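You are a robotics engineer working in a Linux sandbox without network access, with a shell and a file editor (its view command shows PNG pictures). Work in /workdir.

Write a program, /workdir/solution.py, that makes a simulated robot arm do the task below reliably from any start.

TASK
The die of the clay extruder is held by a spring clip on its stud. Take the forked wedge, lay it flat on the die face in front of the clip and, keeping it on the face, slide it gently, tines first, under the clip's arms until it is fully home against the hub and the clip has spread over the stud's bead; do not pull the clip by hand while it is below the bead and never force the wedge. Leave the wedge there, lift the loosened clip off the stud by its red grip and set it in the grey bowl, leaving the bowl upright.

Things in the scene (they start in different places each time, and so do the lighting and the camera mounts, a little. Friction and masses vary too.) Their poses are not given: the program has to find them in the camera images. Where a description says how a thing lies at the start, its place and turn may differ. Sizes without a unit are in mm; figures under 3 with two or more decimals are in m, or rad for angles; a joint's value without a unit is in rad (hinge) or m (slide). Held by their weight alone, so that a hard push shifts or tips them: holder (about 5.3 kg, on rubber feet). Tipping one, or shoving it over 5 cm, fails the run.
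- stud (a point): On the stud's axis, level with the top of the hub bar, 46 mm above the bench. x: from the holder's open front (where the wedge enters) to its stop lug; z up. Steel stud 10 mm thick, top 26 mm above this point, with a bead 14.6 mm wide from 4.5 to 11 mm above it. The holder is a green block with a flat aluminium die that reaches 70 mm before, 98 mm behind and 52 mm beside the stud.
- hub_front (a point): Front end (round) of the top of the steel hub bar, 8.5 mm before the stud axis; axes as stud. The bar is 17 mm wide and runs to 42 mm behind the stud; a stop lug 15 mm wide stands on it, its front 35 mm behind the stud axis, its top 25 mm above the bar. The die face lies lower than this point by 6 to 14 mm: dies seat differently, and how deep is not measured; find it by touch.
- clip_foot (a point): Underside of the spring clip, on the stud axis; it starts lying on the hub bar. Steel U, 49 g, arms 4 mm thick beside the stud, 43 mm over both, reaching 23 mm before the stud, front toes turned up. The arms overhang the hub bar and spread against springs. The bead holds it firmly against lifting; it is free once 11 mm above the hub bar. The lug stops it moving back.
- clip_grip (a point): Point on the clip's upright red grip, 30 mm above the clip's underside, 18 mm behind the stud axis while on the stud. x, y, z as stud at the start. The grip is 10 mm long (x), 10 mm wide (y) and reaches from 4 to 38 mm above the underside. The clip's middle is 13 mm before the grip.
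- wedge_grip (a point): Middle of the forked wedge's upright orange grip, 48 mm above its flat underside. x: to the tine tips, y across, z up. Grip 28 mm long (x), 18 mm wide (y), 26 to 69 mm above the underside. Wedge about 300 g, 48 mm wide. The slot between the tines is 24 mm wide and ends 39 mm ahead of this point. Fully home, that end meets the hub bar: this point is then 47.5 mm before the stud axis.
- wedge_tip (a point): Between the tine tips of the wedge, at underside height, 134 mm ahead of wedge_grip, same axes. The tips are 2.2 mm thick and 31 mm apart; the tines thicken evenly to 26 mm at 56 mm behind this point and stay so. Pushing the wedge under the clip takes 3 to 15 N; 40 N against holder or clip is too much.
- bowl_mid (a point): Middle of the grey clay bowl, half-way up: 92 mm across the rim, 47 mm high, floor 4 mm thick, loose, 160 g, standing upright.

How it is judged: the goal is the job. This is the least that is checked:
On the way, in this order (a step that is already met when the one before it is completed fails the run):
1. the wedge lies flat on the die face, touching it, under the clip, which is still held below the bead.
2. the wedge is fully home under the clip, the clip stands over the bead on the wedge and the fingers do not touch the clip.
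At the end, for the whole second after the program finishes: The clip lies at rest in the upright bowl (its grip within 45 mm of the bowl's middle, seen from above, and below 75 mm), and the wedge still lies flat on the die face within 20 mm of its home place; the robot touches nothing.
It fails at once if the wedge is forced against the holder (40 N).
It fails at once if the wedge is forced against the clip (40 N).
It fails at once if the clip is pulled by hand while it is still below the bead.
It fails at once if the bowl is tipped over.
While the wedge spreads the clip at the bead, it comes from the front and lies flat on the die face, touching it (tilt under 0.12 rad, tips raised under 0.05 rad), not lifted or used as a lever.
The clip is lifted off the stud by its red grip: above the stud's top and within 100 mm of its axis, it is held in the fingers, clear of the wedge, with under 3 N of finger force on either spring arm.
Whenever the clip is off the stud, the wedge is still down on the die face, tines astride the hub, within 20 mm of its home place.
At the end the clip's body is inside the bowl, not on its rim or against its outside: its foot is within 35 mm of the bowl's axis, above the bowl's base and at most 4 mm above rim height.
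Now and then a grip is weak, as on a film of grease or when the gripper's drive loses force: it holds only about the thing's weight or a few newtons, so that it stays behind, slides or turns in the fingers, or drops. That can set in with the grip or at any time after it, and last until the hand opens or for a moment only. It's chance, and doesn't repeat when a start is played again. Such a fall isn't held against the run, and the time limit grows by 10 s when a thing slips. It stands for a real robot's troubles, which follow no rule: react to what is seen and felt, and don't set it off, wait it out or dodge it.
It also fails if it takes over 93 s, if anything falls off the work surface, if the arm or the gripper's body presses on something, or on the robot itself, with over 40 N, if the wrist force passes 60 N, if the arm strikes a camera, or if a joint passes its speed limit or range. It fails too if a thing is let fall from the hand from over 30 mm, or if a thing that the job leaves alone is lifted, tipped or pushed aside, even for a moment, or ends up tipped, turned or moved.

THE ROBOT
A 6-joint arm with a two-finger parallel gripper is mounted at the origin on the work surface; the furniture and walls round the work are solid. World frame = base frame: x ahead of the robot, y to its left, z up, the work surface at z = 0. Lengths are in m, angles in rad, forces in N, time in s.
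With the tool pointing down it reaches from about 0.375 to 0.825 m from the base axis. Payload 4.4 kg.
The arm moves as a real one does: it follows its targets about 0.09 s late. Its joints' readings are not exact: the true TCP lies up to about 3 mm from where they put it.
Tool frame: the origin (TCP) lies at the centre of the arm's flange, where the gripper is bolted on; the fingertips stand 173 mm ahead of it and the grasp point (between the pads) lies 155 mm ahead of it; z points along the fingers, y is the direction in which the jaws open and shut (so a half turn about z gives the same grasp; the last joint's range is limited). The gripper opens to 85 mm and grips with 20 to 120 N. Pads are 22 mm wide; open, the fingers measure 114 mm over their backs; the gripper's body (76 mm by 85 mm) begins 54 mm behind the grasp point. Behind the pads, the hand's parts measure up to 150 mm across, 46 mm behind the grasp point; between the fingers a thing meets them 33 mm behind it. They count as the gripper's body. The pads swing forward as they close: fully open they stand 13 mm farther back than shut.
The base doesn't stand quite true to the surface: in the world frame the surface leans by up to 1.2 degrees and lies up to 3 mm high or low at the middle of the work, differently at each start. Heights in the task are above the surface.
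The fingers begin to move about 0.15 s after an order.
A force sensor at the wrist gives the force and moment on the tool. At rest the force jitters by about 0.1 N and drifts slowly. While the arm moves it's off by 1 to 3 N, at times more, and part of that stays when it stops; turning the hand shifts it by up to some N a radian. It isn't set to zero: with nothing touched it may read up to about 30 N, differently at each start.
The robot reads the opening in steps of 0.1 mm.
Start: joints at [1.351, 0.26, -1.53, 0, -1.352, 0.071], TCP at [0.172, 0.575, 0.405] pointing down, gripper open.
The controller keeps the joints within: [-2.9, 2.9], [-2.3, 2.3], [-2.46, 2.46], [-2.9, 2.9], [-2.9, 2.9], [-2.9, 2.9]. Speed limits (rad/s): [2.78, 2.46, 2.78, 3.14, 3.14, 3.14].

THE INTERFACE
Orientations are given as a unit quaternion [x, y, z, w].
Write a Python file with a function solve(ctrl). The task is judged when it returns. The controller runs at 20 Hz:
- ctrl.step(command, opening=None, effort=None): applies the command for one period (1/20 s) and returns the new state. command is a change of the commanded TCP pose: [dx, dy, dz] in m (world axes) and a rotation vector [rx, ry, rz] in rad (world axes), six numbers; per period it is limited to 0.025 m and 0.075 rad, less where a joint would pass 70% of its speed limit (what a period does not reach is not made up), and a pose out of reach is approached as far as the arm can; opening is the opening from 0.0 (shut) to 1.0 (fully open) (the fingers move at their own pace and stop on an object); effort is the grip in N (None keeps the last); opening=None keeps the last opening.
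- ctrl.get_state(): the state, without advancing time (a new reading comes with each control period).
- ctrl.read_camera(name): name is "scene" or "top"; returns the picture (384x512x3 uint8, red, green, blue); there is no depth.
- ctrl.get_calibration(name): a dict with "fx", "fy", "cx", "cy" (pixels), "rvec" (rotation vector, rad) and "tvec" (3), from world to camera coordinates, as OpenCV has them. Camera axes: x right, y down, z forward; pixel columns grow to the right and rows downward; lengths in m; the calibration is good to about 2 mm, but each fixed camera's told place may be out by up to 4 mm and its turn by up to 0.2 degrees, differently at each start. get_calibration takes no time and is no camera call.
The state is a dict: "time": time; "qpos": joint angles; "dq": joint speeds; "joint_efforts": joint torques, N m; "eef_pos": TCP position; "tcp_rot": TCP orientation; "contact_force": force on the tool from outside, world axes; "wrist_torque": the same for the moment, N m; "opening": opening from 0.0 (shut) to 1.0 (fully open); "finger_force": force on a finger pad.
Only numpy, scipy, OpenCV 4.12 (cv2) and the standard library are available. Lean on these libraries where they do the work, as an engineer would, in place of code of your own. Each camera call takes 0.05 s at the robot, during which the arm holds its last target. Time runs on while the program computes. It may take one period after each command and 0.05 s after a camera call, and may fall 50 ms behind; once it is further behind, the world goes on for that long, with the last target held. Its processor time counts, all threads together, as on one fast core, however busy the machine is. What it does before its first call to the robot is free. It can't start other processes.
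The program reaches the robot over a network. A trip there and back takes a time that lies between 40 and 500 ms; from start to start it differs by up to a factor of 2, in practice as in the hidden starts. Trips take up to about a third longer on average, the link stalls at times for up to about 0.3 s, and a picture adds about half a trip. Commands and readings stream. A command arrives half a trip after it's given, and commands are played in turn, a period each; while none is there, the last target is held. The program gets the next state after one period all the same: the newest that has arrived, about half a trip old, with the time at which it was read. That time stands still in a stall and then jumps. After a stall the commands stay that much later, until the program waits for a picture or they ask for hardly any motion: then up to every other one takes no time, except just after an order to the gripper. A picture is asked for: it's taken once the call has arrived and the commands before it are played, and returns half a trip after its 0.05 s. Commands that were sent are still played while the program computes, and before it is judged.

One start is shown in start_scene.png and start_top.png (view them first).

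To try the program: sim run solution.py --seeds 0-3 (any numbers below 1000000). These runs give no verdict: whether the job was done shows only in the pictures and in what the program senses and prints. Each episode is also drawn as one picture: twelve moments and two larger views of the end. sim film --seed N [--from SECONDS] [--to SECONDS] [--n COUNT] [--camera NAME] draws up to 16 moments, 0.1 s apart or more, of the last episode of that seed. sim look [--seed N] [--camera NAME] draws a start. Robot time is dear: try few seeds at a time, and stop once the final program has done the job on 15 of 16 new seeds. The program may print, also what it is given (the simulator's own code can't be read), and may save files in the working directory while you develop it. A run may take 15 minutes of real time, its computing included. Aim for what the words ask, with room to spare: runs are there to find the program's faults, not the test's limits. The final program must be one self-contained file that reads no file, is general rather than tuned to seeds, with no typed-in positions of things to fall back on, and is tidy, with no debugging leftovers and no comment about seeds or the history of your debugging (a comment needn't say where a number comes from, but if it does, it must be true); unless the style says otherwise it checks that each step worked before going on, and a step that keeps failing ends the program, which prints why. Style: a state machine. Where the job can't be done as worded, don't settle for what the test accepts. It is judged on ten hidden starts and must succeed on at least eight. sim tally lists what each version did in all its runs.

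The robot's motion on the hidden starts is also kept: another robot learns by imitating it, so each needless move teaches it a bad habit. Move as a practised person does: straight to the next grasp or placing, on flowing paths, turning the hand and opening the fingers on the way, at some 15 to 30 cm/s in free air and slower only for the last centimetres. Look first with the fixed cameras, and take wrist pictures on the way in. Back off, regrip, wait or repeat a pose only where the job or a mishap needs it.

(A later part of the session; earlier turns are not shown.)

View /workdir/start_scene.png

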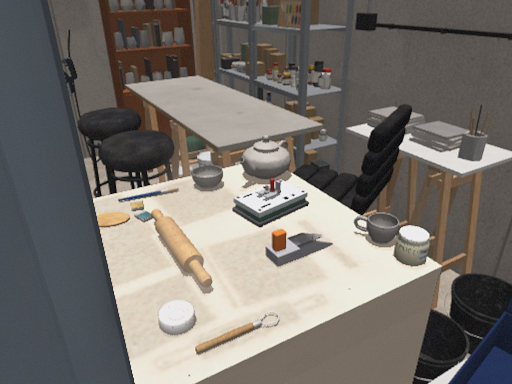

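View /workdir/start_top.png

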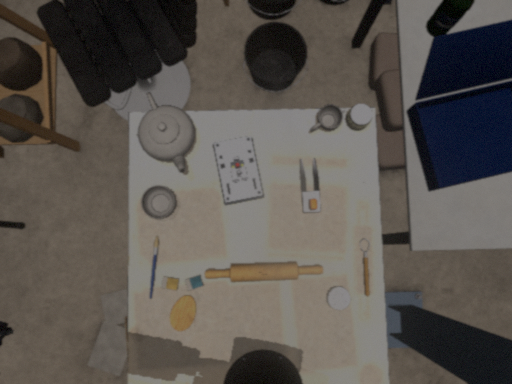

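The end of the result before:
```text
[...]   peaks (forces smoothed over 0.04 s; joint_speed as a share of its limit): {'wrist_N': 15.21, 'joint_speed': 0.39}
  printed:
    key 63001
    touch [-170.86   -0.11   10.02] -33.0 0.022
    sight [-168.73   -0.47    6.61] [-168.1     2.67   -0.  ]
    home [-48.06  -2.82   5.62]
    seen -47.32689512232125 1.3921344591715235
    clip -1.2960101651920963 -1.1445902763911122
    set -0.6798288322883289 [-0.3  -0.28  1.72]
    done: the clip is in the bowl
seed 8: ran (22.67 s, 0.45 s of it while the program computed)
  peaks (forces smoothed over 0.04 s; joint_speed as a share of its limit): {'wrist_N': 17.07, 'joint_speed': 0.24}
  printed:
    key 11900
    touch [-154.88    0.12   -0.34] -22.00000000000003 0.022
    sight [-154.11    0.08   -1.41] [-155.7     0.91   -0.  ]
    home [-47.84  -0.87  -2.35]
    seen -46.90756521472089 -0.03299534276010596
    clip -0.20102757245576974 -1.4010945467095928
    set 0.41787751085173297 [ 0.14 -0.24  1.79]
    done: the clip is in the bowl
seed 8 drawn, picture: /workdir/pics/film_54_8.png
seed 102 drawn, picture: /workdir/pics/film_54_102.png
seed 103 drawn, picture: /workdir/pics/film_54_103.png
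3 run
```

```bash
cd /workdir && sed -n 520,900p solution.py
```

```bash
cd /workdir && sed -n 900,1230p solution.py
```

```bash
cd /workdir && python3 dev/plot.py 55156 4 34 /tmp/p.png; cat dev/plot.py
```

View /tmp/p.png

View /workdir/pics/film_54_102.png

```text
        enter = b + unit(a - b) * min(radius, np.linalg.norm(a - b) / 2)
        leave = b + unit(c - b) * min(radius, np.linalg.norm(c - b) / 2)
        points.append((1 - t) ** 2 * enter + 2 * t * (1 - t) * b + t ** 2 * leave)
    points = np.vstack(points + [corners[-1:]])
    run = np.r_[0, np.cumsum(np.linalg.norm(np.diff(points, axis=0), axis=1) + 1e-9)]
    even = np.linspace(0, run[-1], int(np.clip(run[-1] / MM, 20, 400)))
    return np.stack([np.interp(even, run, points[:, k]) for k in range(3)], axis=1), even


def trajectory(start, vias, goal, speed, radius=0.05, turn=(0.0, 0.85), end_speed=0.0, accel=0.6):
    """One hand pose per period along a flowing path; the hand turns over the given share of it."""
    points, run = rounded([start[:3, 3], *vias, goal[:3, 3]], radius)
    spin = rotvec_of(goal @ inv(start))
    share = np.clip((run / run[-1] - turn[0]) / (turn[1] - turn[0]), 0, 1)
    share = share ** 2 * (3 - 2 * share)
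    bend = np.linalg.norm(np.gradient(np.gradient(points, run, axis=0), run, axis=0), axis=1)
    limit = np.minimum.reduce([np.full(len(run), speed),
                               np.sqrt(1.5 * accel / (bend + 1e-6)),
                               1.0 / (np.gradient(share, run) * np.linalg.norm(spin) + 1e-6),
                               (end_speed + 2.5 * (run[-1] - run)) if end_speed else 0.04 + 4 * (run[-1] - run)])
    limit[0], limit[-1] = 0, end_speed
    limit = np.sqrt((limit ** 2 + 2 * accel * np.abs(run[:, None] - run)).min(axis=1))
    clock = np.r_[0, np.cumsum(2 * np.diff(run) / (limit[1:] + limit[:-1]))]
    for t in np.linspace(0, clock[-1], int(np.ceil(clock[-1] / PERIOD)) + 1)[1:]:
        T = pose(rotvec=spin * np.interp(t, clock, share)) @ start
        T[:3, 3] = [np.interp(t, clock, points[:, k]) for k in range(3)]
        yield pose(reach_shortfall(T)) @ T


def detour(a, b):
    """A via point that bows the line from a to b out round the robot's base, if it needs one."""
    middle = (a + b) / 2
    outward = 0.45 / np.hypot(*middle[:2])
    return [middle * (outward, outward, 1)] if outward > 1.1 and np.linalg.norm(a - b) > 0.3 else []


class Arm:
    """Streams hand poses to the robot and keeps its newest readings."""

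    def __init__(self, ctrl):
        self.ctrl = ctrl
        self.state = ctrl.get_state()
        self.target = self.hand
        self.recent = deque([self.state["contact_force"]], maxlen=7)
        self.zero = np.array(self.state["contact_force"])
        self.silent = 0
        self.orders = {}

    @property
    def hand(self):
        tcp = pose(self.state["eef_pos"], Rotation.from_quat(self.state["tcp_rot"]).as_rotvec())
        return tcp @ TCP_TO_HAND

    @property
    def force(self):
        return self.state["contact_force"] - self.zero

    @property
    def gap(self):
        return self.state["opening"] * FULL_OPENING

    @property
    def stalled(self):
        """Whether the link has stopped bringing new readings."""
        return self.silent >= 2

    def tare(self):
        self.zero = np.median(self.recent, axis=0)

    def spans(self, width):
        """Whether something about this wide is still between the fingers."""
        return self.gap > 0.7 * width

    def holds(self, width):
        return self.spans(width) and self.state["finger_force"] > 8

    def fingers(self, gap, effort):
        """Give the gripper an order, which goes out with the next step."""
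        self.orders = {"opening": gap / FULL_OPENING, "effort": effort}

    def step(self, target=None):
        target = self.target if target is None else target
        old, new = self.target @ HAND_TO_TCP, target @ HAND_TO_TCP
        command = np.r_[new[:3, 3] - old[:3, 3], rotvec_of(new @ inv(old))]
        before = self.state["time"]
        self.state = self.ctrl.step(command, **self.orders)
        self.orders = {}
        self.silent = self.silent + 1 if self.state["time"] <= before else 0
        self.recent.append(self.state["contact_force"])
        self.target = target

    def feel(self, target, max_lead):
        """One small step of a move by feel; it waits while the readings trail the target too far."""
        lead = (self.target - self.hand)[:3, 3] @ unit((target - self.target)[:3, 3])
        self.step(None if self.stalled or lead > max_lead else target)

    def creep(self, velocity, max_lead):
        self.feel(pose(velocity * PERIOD) @ self.target, max_lead)

    def move(self, vias, goal, speed, check, **shape):
        """Follow a path; stop and return False as soon as check() is false."""
        for T in trajectory(self.target, vias, goal, speed, **shape):
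            self.step(T)
            if not check():
                if not self.free(6):
                    self.halt()
                return False
        return True

    def free(self, limit=12.0):
        """Whether the hand meets no obstacle."""
        return np.linalg.norm(self.force) < limit

    def halt(self):
        """Stop pressing on: take the target back to where the hand was last read, but never down."""
        shift = self.hand[:3, 3] - self.target[:3, 3]
        shift[2] = max(shift[2], 0)
        count = int(np.linalg.norm(shift) / 0.015) + 1
        for _ in range(count):
            self.step(pose(shift / count) @ self.target)

    def resync(self):
        """At rest, take the target from the readings if the controller has cut commands short."""
        for _ in range(6):
            self.step()
        drift = inv(self.target) @ self.hand
        if np.linalg.norm(drift[:3, 3]) > 2 * MM or np.linalg.norm(rotvec_of(drift)) > 0.008:
            self.target = self.hand

    def close(self):
        """Once the hand has arrived, shut the fingers lightly until they squeeze something or meet."""
        for _ in range(10):
            if np.linalg.norm(self.hand[:3, 3] - self.target[:3, 3]) < 2.2 * MM:
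                break
            self.step()
        self.fingers(0.0, LIGHT_GRIP)
        for _ in range(25):
            self.step()
            if self.state["finger_force"] > LIGHT_GRIP / 2 or self.gap < 2 * MM:
                break

    def open(self, gap):
        """Open the fingers and wait until they are clear of what they held."""
        clear = min(self.gap + 6 * MM, gap - 1 * MM)
        self.fingers(gap, LIGHT_GRIP)
        for _ in range(30):
            self.step()
            if self.gap > clear:
                return
        raise Failure("the fingers do not open")


# --------------------------------------------------------------------- job

WEDGE_HOLD = pose((0, 0, 53 * MM))             # the hand in the wedge's frame
CLIP_HOLD = pose((CLIP_GRIP[0], 0, 35 * MM))   # the hand in the clip's frame
WEDGE_WIDTH, WEDGE_GAP = 18 * MM, 44 * MM      # a grip's width, and the opening to go round it
CLIP_WIDTH, CLIP_GAP = 10 * MM, 30 * MM
FAST, CARRYING, SLIDING, FEELING = 0.3, 0.22, 0.026, 0.006   # m/s
CARRY_HEIGHT = 30 * MM                         # of the wedge over the die face
WEDGE_WEIGHT = 3.0
PRESS = 6.5                                    # N that keep the wedge on the die face
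DIP = 0.022                                    # the hand dips the tips, since the fingers give under the press
LEVELLING = 1.6                                # rad per m of sliding, after a steeper landing
GLIDE = 0.6                                    # forward travel per unit of descent onto the face
BALANCED = -80 * MM                            # from this x on, the wedge rests on the die unheld
MAX_VISITS = 5


def dipped(pitch):
    """The wedge's pose when it is turned about its tips, tail up."""
    return pose(WEDGE_TIP, (0, pitch, 0)) @ pose(-WEDGE_TIP)


def plan_landing(depth, behind):
    """Where (x in the lane) and how steeply the wedge comes down on a die that lies this deep.

    It lands flat, before the clip. If the rolling pin (its near side at x = behind) leaves no room
    for that, it lands as close to the clip as the tips pass under the toes, with its tail raised.
    """
    behind, radius = behind + 2.5 * MM, 26 * MM
    last = CLIP_TOES - 2 * MM + GLIDE * (depth - 5 * MM)
    x = np.clip(behind - WEDGE_TAIL + WEDGE_TIP[0], CLIP_TOES - 10 * MM, last) - WEDGE_TIP[0]
    overlap = np.clip(behind - (x + WEDGE_TAIL), 0, radius)
    tail_height = radius + np.sqrt(overlap * (2 * radius - overlap)) - (HUB_HEIGHT - depth)
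    return x, np.clip(tail_height / (WEDGE_TIP[0] - WEDGE_TAIL), DIP, 0.11)


class Job:
    """The state machine. Each state is a method that returns the next state, or None at the end."""

    def __init__(self, ctrl):
        self.ctrl = ctrl
        self.arm = Arm(ctrl)
        self.layout = None
        self.wedge = None        # where the wedge was last seen lying
        self.clip = None         # where the clip was last seen
        self.clip_in_hand = None
        self.unloaded = None     # the wrist's reading just before the wedge was gripped
        self.touchdown = None    # x in the lane at which the wedge is laid on the die
        self.landing_dip = DIP
        self.side_error = 0.0    # across the lane: where the arm finds a thing, less where it is seen
        self.home = WEDGE_HOME   # x in the lane at which the arm should find the wedge home

    def run(self):
        state, visits = self.look, Counter()
        while state:
            visits[state] += 1
            if visits[state] > MAX_VISITS:
                raise Failure(f"the step {state.__name__} keeps failing")
            state = state()

    # ---- helpers. The lane is the wedge's way onto the stud, in the die's frame.

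    def mishap(self, what, state):
        print(f"{self.arm.state['time']:.1f} s: {what}")
        return state

    def picture(self, name):
        mount = self.layout.mounts[name == "scene"] if self.layout else None
        return View(self.ctrl.read_camera(name), self.ctrl.get_calibration(name), mount)

    def dip_at(self, x):
        return max(self.landing_dip - LEVELLING * max(x - self.touchdown, 0), DIP)

    def in_lane(self, x, y, z):
        """The hand's pose when the held wedge is at this place in the lane, its tips at height z."""
        return self.layout.die @ pose((x, y, z)) @ dipped(self.dip_at(x)) @ WEDGE_HOLD

    def lane_place(self, hand):
        """The held wedge's place in the lane for this pose of the hand."""
        local = inv(self.layout.die) @ hand
        return (local - dipped(-np.arcsin(local[2, 0])) @ WEDGE_HOLD)[:3, 3]

    def lane_vias(self, places):
        return [self.in_lane(*place)[:3, 3] for place in places]

    def over_clip(self):
        """The hand's pose over the raised clip, high enough for the scene camera to see beneath it."""
        return self.layout.die @ pose((0, self.side_error, WEDGE_THICKNESS + 38 * MM)) @ CLIP_HOLD

    def room_for(self, hand, gap, wedge_home=True):
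        """Up to 10 mm, how clear the hand keeps of holder, wedge and bowl; less if it is out of reach."""
        points = apply(hand, hand_outline(gap))
        on_die, in_bowl = (apply(inv(T), points) / MM for T in (self.layout.die, self.layout.bowl))
        blocks = [((-76, -58, -50), (104, 58, 0)), ((-23, -22, 0), (42, 22, 52))]
        if wedge_home:
            blocks[1:] = [((-67, -27, 0), (60, 27, 26)), ((-62, -12, 26), (-33, 12, 69))]
        gaps = [np.maximum(low - on_die, on_die - high).max(axis=1) for low, high in np.array(blocks)]
        gaps.append(np.maximum(np.hypot(in_bowl[:, 0], in_bowl[:, 1]) - BOWL_RADIUS / MM,
                               in_bowl[:, 2] - BOWL_HEIGHT / MM))
        return min(np.min(gaps), 10) * MM - np.linalg.norm(reach_shortfall(hand))

    def reach(self, grasp, gap, **shape):
        """Go to a grasp pose, coming in along the fingers."""
        arm, above = self.arm, apply(grasp, UP * 0.09)
        arm.tare()
        arm.fingers(gap, LIGHT_GRIP)
        return arm.move(detour(arm.target[:3, 3], above) + [above], grasp, FAST, arm.free,
                        radius=0.25, turn=(0, 0.8), **shape)

    def grip(self, width, gap):
        """Close on a grip; if it is between the fingers but they have no force, grip afresh."""
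        self.arm.tare()
        for _ in range(3):
            self.arm.close()
            if self.arm.holds(width):
                return True
            missed = not self.arm.spans(width)
            self.arm.open(gap)
            if missed:
                break
        return False

    def clear_view(self):
        """Swing the arm out of both cameras' way and take their pictures."""
        arm, start = self.arm, self.arm.target
        bearing = np.arctan2(start[1, 3], start[0, 3]) + 0.65
        aside = flat_pose(0.45 * np.cos(bearing), 0.45 * np.sin(bearing), 0.2, bearing / 2)
        arm.move([apply(start, UP * max(0.05, 0.19 - start[2, 3]))], aside, FAST, lambda: arm.free(35), turn=(0.2, 1))
        views = self.picture("top"), self.picture("scene")
        arm.resync()
        return views

    # ---- the wedge

    def look(self):
        top, scene = self.picture("top"), self.picture("scene")
        try:
            self.layout = survey(top, scene)
        except Failure as failure:
            return self.mishap(failure, self.look)
        self.wedge = self.layout.wedge
        depth = (inv(self.layout.die) @ self.layout.stud)[2, 3]
        self.touchdown, self.landing_dip = plan_landing(depth, room_behind(top, self.layout))
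        return self.take_wedge

    def take_wedge(self):
        if not self.reach(self.wedge @ WEDGE_HOLD, WEDGE_GAP):
            return self.mishap("the hand met something on its way to the wedge", self.find_wedge)
        if not self.grip(WEDGE_WIDTH, WEDGE_GAP):
            return self.mishap("the fingers did not get the wedge", self.find_wedge)
        self.unloaded = self.arm.zero
        self.leave_lane()
        return self.carry_wedge

    def carry_wedge(self):
        """Lift the wedge, bring it before the holder and glide in towards the die face.

        The glide runs forward, because a joint that reversed as the slide began would dip the hand.
        """
        arm, x = self.arm, self.touchdown
        start, rear = self.lane_place(arm.target), x - 35 * MM
        places = [(rear, 0, CARRY_HEIGHT), (x - 11 * MM, 0, CARRY_HEIGHT - 3 * MM)]
        if start[0] > rear and abs(start[1]) > 0.11:
            places.insert(0, (rear, np.sign(start[1]) * 0.09, CARRY_HEIGHT))
        vias = [arm.target[:3, 3] + UP * max(CARRY_HEIGHT - start[2], 3 * MM)] + self.lane_vias(places)
        lifted = aloft = False

        def carried():
            nonlocal lifted, aloft
            height = self.lane_place(arm.hand)[2]
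            if not lifted and height > start[2] + 2 * MM:
                lifted = True
                arm.fingers(0.0, FIRM_GRIP)
            if height > CARRY_HEIGHT - 6 * MM:
                aloft = True
                arm.tare()
            return arm.holds(WEDGE_WIDTH) and arm.free(9 if aloft else 30)

        if arm.move(vias, self.in_lane(x - GLIDE * 5 * MM, 0, 5 * MM), CARRYING, carried,
                    turn=(0.12, 0.7), end_speed=1.4 * FEELING):
            return self.lay_wedge
        return self.mishap("the wedge slipped on the way", self.put_wedge_back)

    def lay_wedge(self):
        """Feel for the die face. Meeting it far from its seen height means the wedge has slipped."""
        arm, axes = self.arm, self.layout.die[:3, :3]
        if arm.force[2] < 2:
            arm.tare()
        for _ in range(80):
            height = self.lane_place(arm.hand)[2]
            if not arm.holds(WEDGE_WIDTH) or height < -7 * MM:
                break
            if arm.force[2] > 2:
                return self.sight_wedge
            arm.creep(axes @ (GLIDE * FEELING, 0, -FEELING), 4.5 * MM)
        return self.mishap("the wedge did not meet the die face firmly", self.put_wedge_back)

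    def sight_wedge(self):
        """See where the tines lie: more than 3 mm to one side, a tine would miss its arm of the clip."""
        die = self.layout.die
        top, scene = self.picture("top"), self.picture("scene")
        self.arm.step()
        felt = self.lane_place(self.arm.hand)
        slope = dipped(self.dip_at(felt[0]) - DIP)
        expected = die @ pose((felt[0], felt[1] - self.side_error, 0)) @ slope
        seen = (inv(die) @ locate_tines(top, scene, expected) @ inv(slope))[:3, 3]
        self.side_error, self.home = felt[1] - seen[1], WEDGE_HOME + felt[0] - seen[0]
        return self.slide_wedge

    def slide_wedge(self):
        """Push the wedge home, pressing it lightly on the face and giving way sideways to the hub."""
        arm, axes = self.arm, self.layout.die[:3, :3]
        face, speed, firm_at = self.lane_place(arm.hand)[2], 0.0, -np.inf
        pushes = deque([0.0], maxlen=11)
        for _ in range(400):
            x, _, z = self.lane_place(arm.hand)
            push, side, up = arm.force @ axes * (-1, 1, 1)
            if not arm.holds(WEDGE_WIDTH) or z < face - 2.5 * MM or x > self.home + 6 * MM:
                break
            if x > self.home - 7 * MM and push > max(np.median(pushes), 0.35 * PRESS) + 3.5:
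                arm.halt()
                return self.release_wedge
            if push > 22 or abs(side) > 15:
                return self.mishap("the wedge is jammed", self.unjam_wedge)
            pushes.append(push)
            if up > WEDGE_WEIGHT + 1.5:
                firm_at = x
            aim = self.lane_place(arm.target)
            if x + WEDGE_TIP[0] > -10 * MM:
```

```text
            if x + WEDGE_TIP[0] > -10 * MM:
                self.side_error += np.clip(side - np.clip(side, -2, 2), -6, 6) * MM * PERIOD
            off = self.side_error - aim[1]
            wanted = min(SLIDING * np.clip(min(3.5 - push / 6, 1.3 - abs(off) / (3 * MM)), 0.3, 1),
                         0.8 * FEELING + 2.0 * max(self.home - 3 * MM - aim[0], 0))
            speed = min(wanted, speed + 0.035 * PERIOD)
            # The push itself bears the tips down; rising for that would lift them off once the clip yields.
            excess = up - np.clip(up, PRESS, PRESS + 0.5 * max(push - 2, 0))
            rise = np.clip(min(0.45 * excess, 0.2 * excess), -3, 3) * MM
            velocity = np.array([speed, np.clip(8 * off, -0.008, 0.008), rise])
            arm.feel(self.in_lane(*(aim + velocity * PERIOD)), 4 * MM + 0.3 * speed)
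        # Well over the bead the wedge slides easily, and can be let go of once it is balanced.
        if firm_at + WEDGE_TIP[0] > 30 * MM or (x > BALANCED + 25 * MM and arm.spans(WEDGE_WIDTH)):
            return self.mishap("the wedge slipped in the fingers", self.balance_wedge)
        return self.mishap("the wedge slipped before the clip was over the bead", self.put_wedge_back)

    def release_wedge(self):
        """Let go and move over the clip."""
        arm = self.arm
        arm.open(WEDGE_GAP - 6 * MM)
        self.wedge = self.layout.die @ pose((self.lane_place(arm.hand)[0], 0, 0))
        if not arm.move([apply(arm.target, np.array([5, 0, 40]) * MM)], self.over_clip(), CARRYING,
                        lambda: arm.free(25), accel=0.4):
            raise Failure("the hand is caught on the wedge")
        return self.inspect

    def inspect(self):
        """See that the wedge is home and the clip stands on it, over the bead."""
        scene, die = self.picture("scene"), self.layout.die
        x = (inv(die) @ self.wedge)[0, 3]
        orange = scene.blob_near("orange", apply(die, WEDGE_GRIP + (x, 0, 0)), 0.04)
        if orange is None:
            return self.mishap("the wedge is not on the die", self.find_wedge)
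        seen = apply(inv(die), scene.at_height(orange, apply(die, WEDGE_GRIP + (x, 0, 0))[2]))
        wedge = refine([scene], ORANGE_POST, die @ pose((seen[0], seen[1], 0)), (5 * MM, 5 * MM, 0, 0, 0, 0))
        x, y, _ = (inv(die) @ wedge)[:3, 3]
        if abs(y) > 7 * MM:
            return self.mishap("the wedge does not lie flat astride the hub", self.find_wedge)
        self.wedge = wedge
        if x < WEDGE_HOME - 3.5 * MM:
            return self.mishap("the wedge is not home yet", self.nudge_wedge)
        self.clip = die @ pose(UP * WEDGE_THICKNESS)
        if scene.blob_near("red", apply(self.clip, CLIP_GRIP - UP * 9 * MM), 7 * MM) is None:
            return self.mishap("the clip does not stand upright on the wedge", self.find_clip)
        x, _, z = (inv(self.clip) @ refine([scene], RED_POST, self.clip, (3 * MM, 0.5 * MM, 8 * MM, 0, 0.03, 0),
                                           (5, 3, 1.5)))[:3, 3]
        if z < -5 * MM:
            return self.mishap("the clip is not over the bead yet", self.nudge_wedge)
        self.clip = self.clip @ pose((x, self.side_error, 0))
        return self.take_clip

    # ---- the clip

    def take_clip(self):
        arm, grasp = self.arm, self.clip @ CLIP_HOLD
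        arm.tare()
        arm.fingers(CLIP_GAP, LIGHT_GRIP)
        if not arm.move([], grasp, CARRYING, arm.free, end_speed=0.025) or not self.grip(CLIP_WIDTH, CLIP_GAP):
            return self.mishap("the fingers did not get the clip", self.find_clip)
        self.clip_in_hand = inv(CLIP_HOLD)
        return self.carry_clip

    def carry_clip(self):
        """Lift the clip straight up, leave the holder sideways and come down into the bowl."""
        arm, stud, bowl = self.arm, self.layout.stud, self.layout.bowl
        start = arm.target[:3, 3]
        goal = arm.target.copy()
        clip = goal @ self.clip_in_hand
        if tilt_of(clip) < 0.8:
            goal = bowl @ flat_pose(0, 0, 0, yaw_of(clip)) @ inv(self.clip_in_hand)
        corners = apply(goal @ self.clip_in_hand, CLIP.corners)
        underside = np.r_[(corners.min(axis=0) + corners.max(axis=0))[:2] / 2, corners[:, 2].min()]
        goal = pose(apply(bowl, UP * (BOWL_FLOOR + 26 * MM)) - underside) @ goal
        over_bowl = goal[:3, 3] + UP * 0.056
        x, y, _ = apply(inv(stud), start)
        side = apply(inv(stud), over_bowl)[1]
        on_stud = np.hypot(x - CLIP_GRIP[0], y) < 15 * MM
        rise = 46 * MM if on_stud else max(46 * MM, stud[2, 3] + 0.12 - start[2])
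        vias = [start + stud[:3, 2] * rise]
        if on_stud:
            vias.append(vias[0] + stud[:3, 1] * np.sign(side) * 0.04)

        def carried():
            height = arm.hand[2, 3] - start[2]
            if on_stud and abs(height) < 10 * MM and arm.force[2] < -12:
                return False
            return arm.spans(CLIP_WIDTH) and (arm.free(15) or abs(height) < 5 * MM)

        if arm.move(vias + [over_bowl], goal, CARRYING, carried, end_speed=1.5 * FEELING, accel=0.4):
            return self.set_clip
        return self.mishap("the clip slipped or caught on the way", self.let_clip_go)

    def set_clip(self):
        """Lower the clip until the bowl bears it, let go and draw back."""
        arm = self.arm
        if arm.free(3):
            arm.tare()
        start = arm.target[2, 3]
        for _ in range(100):
            if arm.force[2] > 1.3 or arm.target[2, 3] < start - 28 * MM:
                break
            arm.creep(-UP * 1.2 * FEELING, 5 * MM)
        arm.open(CLIP_GAP - 6 * MM)
        arm.move([], pose(UP * 0.075) @ arm.target, CARRYING, lambda: arm.free(30))
        return self.confirm

    def confirm(self):
        if self.picture("scene").blob_near("red", apply(self.layout.bowl, UP * 0.035), 0.025) is None:
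            return self.mishap("the clip does not show in the bowl", self.find_clip)
        return None

    # ---- recovery

    def draws_freely(self):
        return self.arm.force @ self.layout.die[:3, 0] < 25

    def back_out(self):
        """If the held wedge is low in the lane, take it back the way it came in."""
        x, y, z = self.lane_place(self.arm.target)
        if x < self.touchdown - 10 * MM or abs(y) > 15 * MM or z > 20 * MM:
            return
        if x > self.touchdown + 2 * MM:
            if not self.arm.move([], self.in_lane(self.touchdown, y, z + 1 * MM), 0.04, self.draws_freely):
                raise Failure("the wedge is stuck under the clip")
        self.arm.move(self.lane_vias([(self.touchdown - 6 * MM, y, max(z, 0) + 6 * MM)]),
                      self.in_lane(self.touchdown - 12 * MM, y, CARRY_HEIGHT), 0.05, self.draws_freely)

    def leave_lane(self):
        """If the tines of the wedge just taken are under the clip, draw them out."""
        die = self.layout.die
        x, y, z = apply(inv(die) @ self.wedge, WEDGE_TIP)
        if x > CLIP_TOES - 4 * MM and abs(y) < 25 * MM and z < 18 * MM:
            shift = die[:3, :3] @ (CLIP_TOES - 5 * MM - x, 0, 2 * MM)
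            self.arm.move([], pose(shift) @ self.arm.target, 0.05, self.draws_freely)

    def set_wedge_down(self, hold):
        """Bring the wedge back to its first place, stopping short of the bench: it may hang low."""
        arm = self.arm
        goal = self.layout.wedge @ pose(UP * 15 * MM) @ hold
        here, there = self.lane_place(arm.target), self.lane_place(goal)

        def carried():
            return arm.spans(WEDGE_WIDTH) and arm.free(22)

        if np.linalg.norm((here - there)[:2]) > 0.02:
            height, rear = CARRY_HEIGHT + 10 * MM, self.touchdown - 35 * MM
            vias = [(here[0], here[1], height), (there[0], there[1], height)]
            if here[1] * np.sign(there[1]) < 0.05 and there[0] > rear:
                vias[1:1] = [(rear, here[1], height), (rear, np.sign(there[1]) * 0.09, height)]
            if not arm.move(self.lane_vias(vias), pose(UP * 0.015) @ goal, 0.12, carried, turn=(0.15, 0.9)):
                return
        if arm.target[2, 3] > goal[2, 3]:
            arm.move([], goal, 0.025, carried)

    def feel_towards(self, grasp, gap):
        """Go to a grasp pose that is known less well, slowly over the last part."""
        arm = self.arm
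        if not self.reach(grasp @ pose(UP * 28 * MM), gap, end_speed=2 * FEELING):
            return False
        arm.tare()
        return arm.move([], grasp, 2 * FEELING, lambda: arm.free(4))

    def unjam_wedge(self):
        """Draw the wedge out and lay it afresh."""
        self.arm.halt()
        self.back_out()
        return self.carry_wedge

    def balance_wedge(self):
        """Ease the loosely held wedge on until it will rest on the die by itself."""
        arm = self.arm
        x, y, z = self.lane_place(arm.hand)
        if x < BALANCED + 10 * MM:
            arm.move([], self.in_lane(BALANCED + 12 * MM, y, z), SLIDING, lambda: arm.free(20))
        return self.release_wedge

    def nudge_wedge(self):
        """Push a wedge that rests on the die the rest of the way, with shut fingers behind its grip."""
        arm, die = self.arm, self.layout.die
        x, y, _ = (inv(die) @ self.wedge)[:3, 3]
        behind = 25 * MM
        start = die @ pose((x - behind - 12 * MM, y / 2 + self.side_error, 4 * MM)) @ WEDGE_HOLD
        arm.tare()
        if not arm.move([], pose(UP * 0.042) @ start, CARRYING, arm.free, accel=0.4):
            return self.mishap("the hand met something on its way to the wedge", self.find_wedge)
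        arm.fingers(3 * MM, LIGHT_GRIP)
        if not arm.move([], start, CARRYING, arm.free, end_speed=2 * FEELING):
            return self.mishap("the hand met something on its way to the wedge", self.find_wedge)
        arm.tare()
        for _ in range(300):
            to_go = WEDGE_HOME - behind - apply(inv(die), arm.hand[:3, 3])[0]
            if -arm.force @ die[:3, 0] > (4.5 if to_go < 8 * MM else 18) or to_go < -8 * MM:
                break
            speed = np.clip(1.2 * (to_go - 6 * MM), 0.8 * FEELING, 0.018)
            arm.creep(die[:3, 0] * speed, 7 * MM + 0.3 * speed)
        self.wedge = die @ pose((WEDGE_HOME - max(to_go, 0), y, 0))
        back = apply(arm.target, np.array([-6, 0, 0]) * MM)
        arm.move([back, back + UP * 0.05], self.over_clip(), CARRYING, lambda: arm.free(30), accel=0.4)
        return self.inspect

    def put_wedge_back(self):
        """Set a wedge that still hangs in the fingers down where it first lay."""
        arm = self.arm
        for _ in range(6):
            arm.step()
        over_its_place = np.linalg.norm((arm.target - self.wedge)[:2, 3]) < 0.03
        weight = (self.unloaded - np.median(list(arm.recent)[-3:], axis=0))[2]
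        if arm.spans(WEDGE_WIDTH) and (weight > WEDGE_WEIGHT / 2 or not over_its_place):
            self.back_out()
            self.set_wedge_down(WEDGE_HOLD)
        arm.open(WEDGE_GAP)
        return self.glance_at_wedge

    def glance_at_wedge(self):
        """A wedge that stayed near its first place needs only a look from the scene camera."""
        arm, first = self.arm, self.layout.wedge
        over = first @ pose(UP * 0.085) @ WEDGE_HOLD
        if np.linalg.norm((arm.target - over)[:2, 3]) > 0.07:
            return self.find_wedge
        arm.tare()
        arm.move([np.r_[arm.target[:2, 3], over[2, 3]]], over, CARRYING, lambda: arm.free(25), accel=0.4)
        scene, grip = self.picture("scene"), apply(first, WEDGE_GRIP)
        orange = scene.blob_near("orange", grip, 15 * MM)
        if orange is None:
            return self.find_wedge
        moved = pose(scene.at_height(orange, grip[2]) - grip) @ first
        turned = max((moved @ pose(rotvec=(0, 0, yaw)) for yaw in np.arange(-0.4, 0.41, 0.02)),
                     key=lambda T: scene.contrast(WEDGE, T))
        self.wedge = refine([scene], WEDGE, turned, (3 * MM, 3 * MM, 0, 0, 0, 0.03), (2, 1.5))
        if scene.contrast(WEDGE, self.wedge) < 0.35 or scene.contrast(ORANGE_POST, self.wedge) < 0.5:
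            return self.find_wedge
        return self.take_wedge

    def right_wedge(self):
        """Take a fallen wedge as the hand can get at it, and set it down on its underside."""
        arm, wedge, gap = self.arm, self.wedge, WEDGE_GAP
        if abs(wedge[2, 1]) > 0.8:
            # On its side: take the grip by its ends, and set the wedge down so that it tips upright.
            side, gap = np.sign(wedge[2, 1]), gap + 8 * MM
            holds = [WEDGE_HOLD @ pose(rotvec=(-side * roll, 0, 0)) @ flat_pose(0, 0, 8 * MM, turn)
                     for roll in (1.0, 1.3, 1.57) for turn in (np.pi / 2, -np.pi / 2)]
            lean = pose(rotvec=(side * 0.35, 0, 0))
        else:
            holds = [pose(UP * 3 * MM) @ WEDGE_HOLD @ pose(rotvec=(0, pitch, 0)) for pitch in (0.15, 0.3, 0.45, 0.6)]
            lean = np.eye(4)

        def merit(hold):
            grasp = wedge @ hold
            room = self.room_for(grasp, gap, wedge_home=False)
            return room + (grasp[:2, 0] @ unit(grasp[:2, 3]) - 4 * tilt_of(hold)) * MM

        hold = max(holds, key=merit)
        if not (self.feel_towards(wedge @ hold, gap) and self.grip(WEDGE_WIDTH, gap)):
            return self.mishap("the fingers did not get the wedge", self.find_wedge)
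        self.leave_lane()
        arm.fingers(0.0, FIRM_GRIP)
        self.set_wedge_down(lean @ hold)
        arm.open(gap)
        return self.find_wedge

    def find_wedge(self):
        top, scene = self.clear_view()
        try:
            self.wedge = locate_wedge(top, scene, self.layout.bench)
        except Failure as failure:
            return self.mishap(failure, self.find_wedge)
        local = inv(self.layout.die) @ self.wedge
        if tilt_of(local) > 0.9 and abs(local[2, 1]) <= 0.8:
            raise Failure("the wedge lies so that the hand cannot take it")
        if tilt_of(local) > 0.9 or np.linalg.norm(reach_shortfall(self.wedge @ WEDGE_HOLD)) > 1 * MM:
            return self.right_wedge
        if tilt_of(local) < 0.08 and local[0, 3] > -0.105 and np.abs(local[1:3, 3]).max() < 7 * MM:
            return self.nudge_wedge
        return self.take_wedge

    def let_clip_go(self):
        """The clip is gone or has caught on something: open, and see where it is."""
        arm = self.arm
        arm.open(CLIP_GAP)
        over = self.over_clip()
        if np.linalg.norm((arm.target - over)[:2, 3]) < 45 * MM and arm.move([], over, CARRYING, arm.free):
            return self.inspect
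        return self.find_clip

    def find_clip(self):
        top, scene = self.clear_view()
        grip = find_grip(top, scene, "red")
        in_bowl = top.blob_near("red", apply(self.layout.bowl, UP * 0.025), 0.036) is not None
        if in_bowl and (grip is None or grip[2] < self.layout.bowl[2, 3] + 0.055):
            return None
        if grip is None:
            return self.mishap("the clip is not to be seen", self.find_clip)
        self.clip = locate_clip(top, scene, grip, self.clip)
        x, y, z = (inv(self.layout.stud) @ self.clip)[:3, 3]
        if np.hypot(x, y) < 10 * MM and z < 8 * MM:
            raise Failure("the clip is caught below the bead and must not be pulled")
        return self.retake_clip

    def retake_clip(self):
        """Grasp the clip's grip from above, along it if it stands and across it if it lies."""
        clip, gap = self.clip, CLIP_GAP - 4 * MM
        if tilt_of(clip) < 0.6:
            plain, turns = clip @ CLIP_HOLD, np.radians((0, 90, 180, 270))
        else:
            x, y, z = apply(clip, CLIP_GRIP - UP * 4 * MM)
            floor = apply(clip, CLIP.corners)[:, 2].min()
            plain = flat_pose(x, y, max(z + 8 * MM, floor + FINGERTIP + 5 * MM), np.arctan2(clip[1, 2], clip[0, 2]))
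            turns = (0, np.pi)
        pads = pose(-UP * 10 * MM)
        grasps = [plain @ pads @ pose(rotvec=(0, 0, turn)) @ pose(rotvec=(0, lean, 0)) @ inv(pads)
                  for turn in turns for lean in (0, -0.3, 0.3)]
        grasp = max((T for T in grasps if T[0, 0] > -0.2),
                    key=lambda T: self.room_for(T, gap) + (T[0, 0] - 8 * tilt_of(inv(plain) @ T)) * MM)
        if self.room_for(grasp, gap) < -1 * MM:
            raise Failure("the clip lies where the fingers cannot get at its grip")
        if not (self.feel_towards(grasp, gap) and self.grip(CLIP_WIDTH, gap)):
            return self.mishap("the fingers did not get the clip", self.find_clip)
        self.clip_in_hand = inv(grasp) @ clip
        return self.carry_clip


def solve(ctrl):
    try:
        Job(ctrl).run()
        print("done: the clip is in the bowl")
    except Failure as failure:
        print(f"stopped: {failure}")
```

```text
import sys,pickle,cv2,numpy as np
from scipy.spatial.transform import Rotation as Rot
def panel(t,ys,names,tags,W=1800,H=190):
    im=np.full((H,W,3),255,np.uint8);lo,hi=np.min(ys),np.max(ys);hi+=1e-9
    X=lambda v:(60+(v-t[0])/(t[-1]-t[0])*(W-70));Y=lambda v:(H-8-(v-lo)/(hi-lo)*(H-16))
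    st=10**np.floor(np.log10((hi-lo)/2));st*=1 if (hi-lo)/st<9 else 2
    for v in np.arange(np.ceil(lo/st)*st,hi,st):cv2.line(im,(60,int(Y(v))),(W,int(Y(v))),(225,)*3);cv2.putText(im,'%.3g'%round(v,6),(2,int(Y(v))+4),0,.4,(0,0,0))
    for v in range(int(t[0])+1,int(t[-1])+1):cv2.line(im,(int(X(v)),0),(int(X(v)),H),(235,)*3);cv2.putText(im,str(v),(int(X(v)),H-2),0,.35,(0,0,0))
    for tt,n in tags:cv2.line(im,(int(X(tt)),0),(int(X(tt)),H),(150,)*3);cv2.putText(im,n,(int(X(tt)),28),0,.4,(0,0,0))
    for k,y in enumerate(ys):cv2.polylines(im,[np.c_[X(t),Y(y)].astype(np.int32)],False,[(0,0,220),(0,150,0),(220,0,0),(0,0,0),(200,0,200),(0,170,220)][k],1,cv2.LINE_AA)
    cv2.putText(im,names,(64,12),0,.45,(0,0,0));return im
d=pickle.load(open(f'/workdir/runs/{sys.argv[1]}.pkl','rb'));L=d['log']
g=lambda k:np.array([s[k] for s in L]);t=g('time');R0=Rot.from_quat(g('tcp_rot'));R=R0.as_matrix()@np.diag([1,-1,-1.])
m=(t>=float(sys.argv[2]))&(t<=float(sys.argv[3]))
i0=np.argmax(m);tags=[(t[i],L[i]['tag']) for i in range(1,len(L)) if L[i]['tag']!=L[i-1]['tag'] and m[i]]
F=np.einsum('nji,nj->ni',R,g('contact_force')-g('contact_force')[i0]);M=np.einsum('nji,nj->ni',R,g('wrist_torque')-g('wrist_torque')[i0]);P=g('eef_pos')
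M=M+np.cross([0,0,.155],F)
RC=[];r=R0[0]
for c in g('cmd'):r=Rot.from_rotvec(c[3:])*r;RC.append(r.as_quat())
RC=Rot.from_quat(RC);C=P[0]+g('sum')+RC.apply([0,0,.155]);H=P+R0.apply([0,0,.155])
E=np.einsum('nji,nj->ni',R,H-C);A=np.einsum('nji,nj->ni',R,(R0*RC.inv()).as_rotvec())
rows=[(F[m].T,'F hand'),(M[m].T,'M about grasp'),(np.c_[g('opening')*85,g('finger_force')][m].T,'gap, finger'),(np.c_[H[:,2]*1e3,C[:,2]*1e3][m].T,'z, cmd z'),(np.clip(g('dq')[m].T,-.1,.1),'dq'),(np.clip(E[m].T*1e3,-6,6),'err'),(np.clip(A[m].T*1e3,-30,30),'ang err')]
cv2.imwrite(sys.argv[4] if len(sys.argv)>4 else '/tmp/p.png',np.vstack([panel(t[m],y,n,tags) for y,n in rows]))
```

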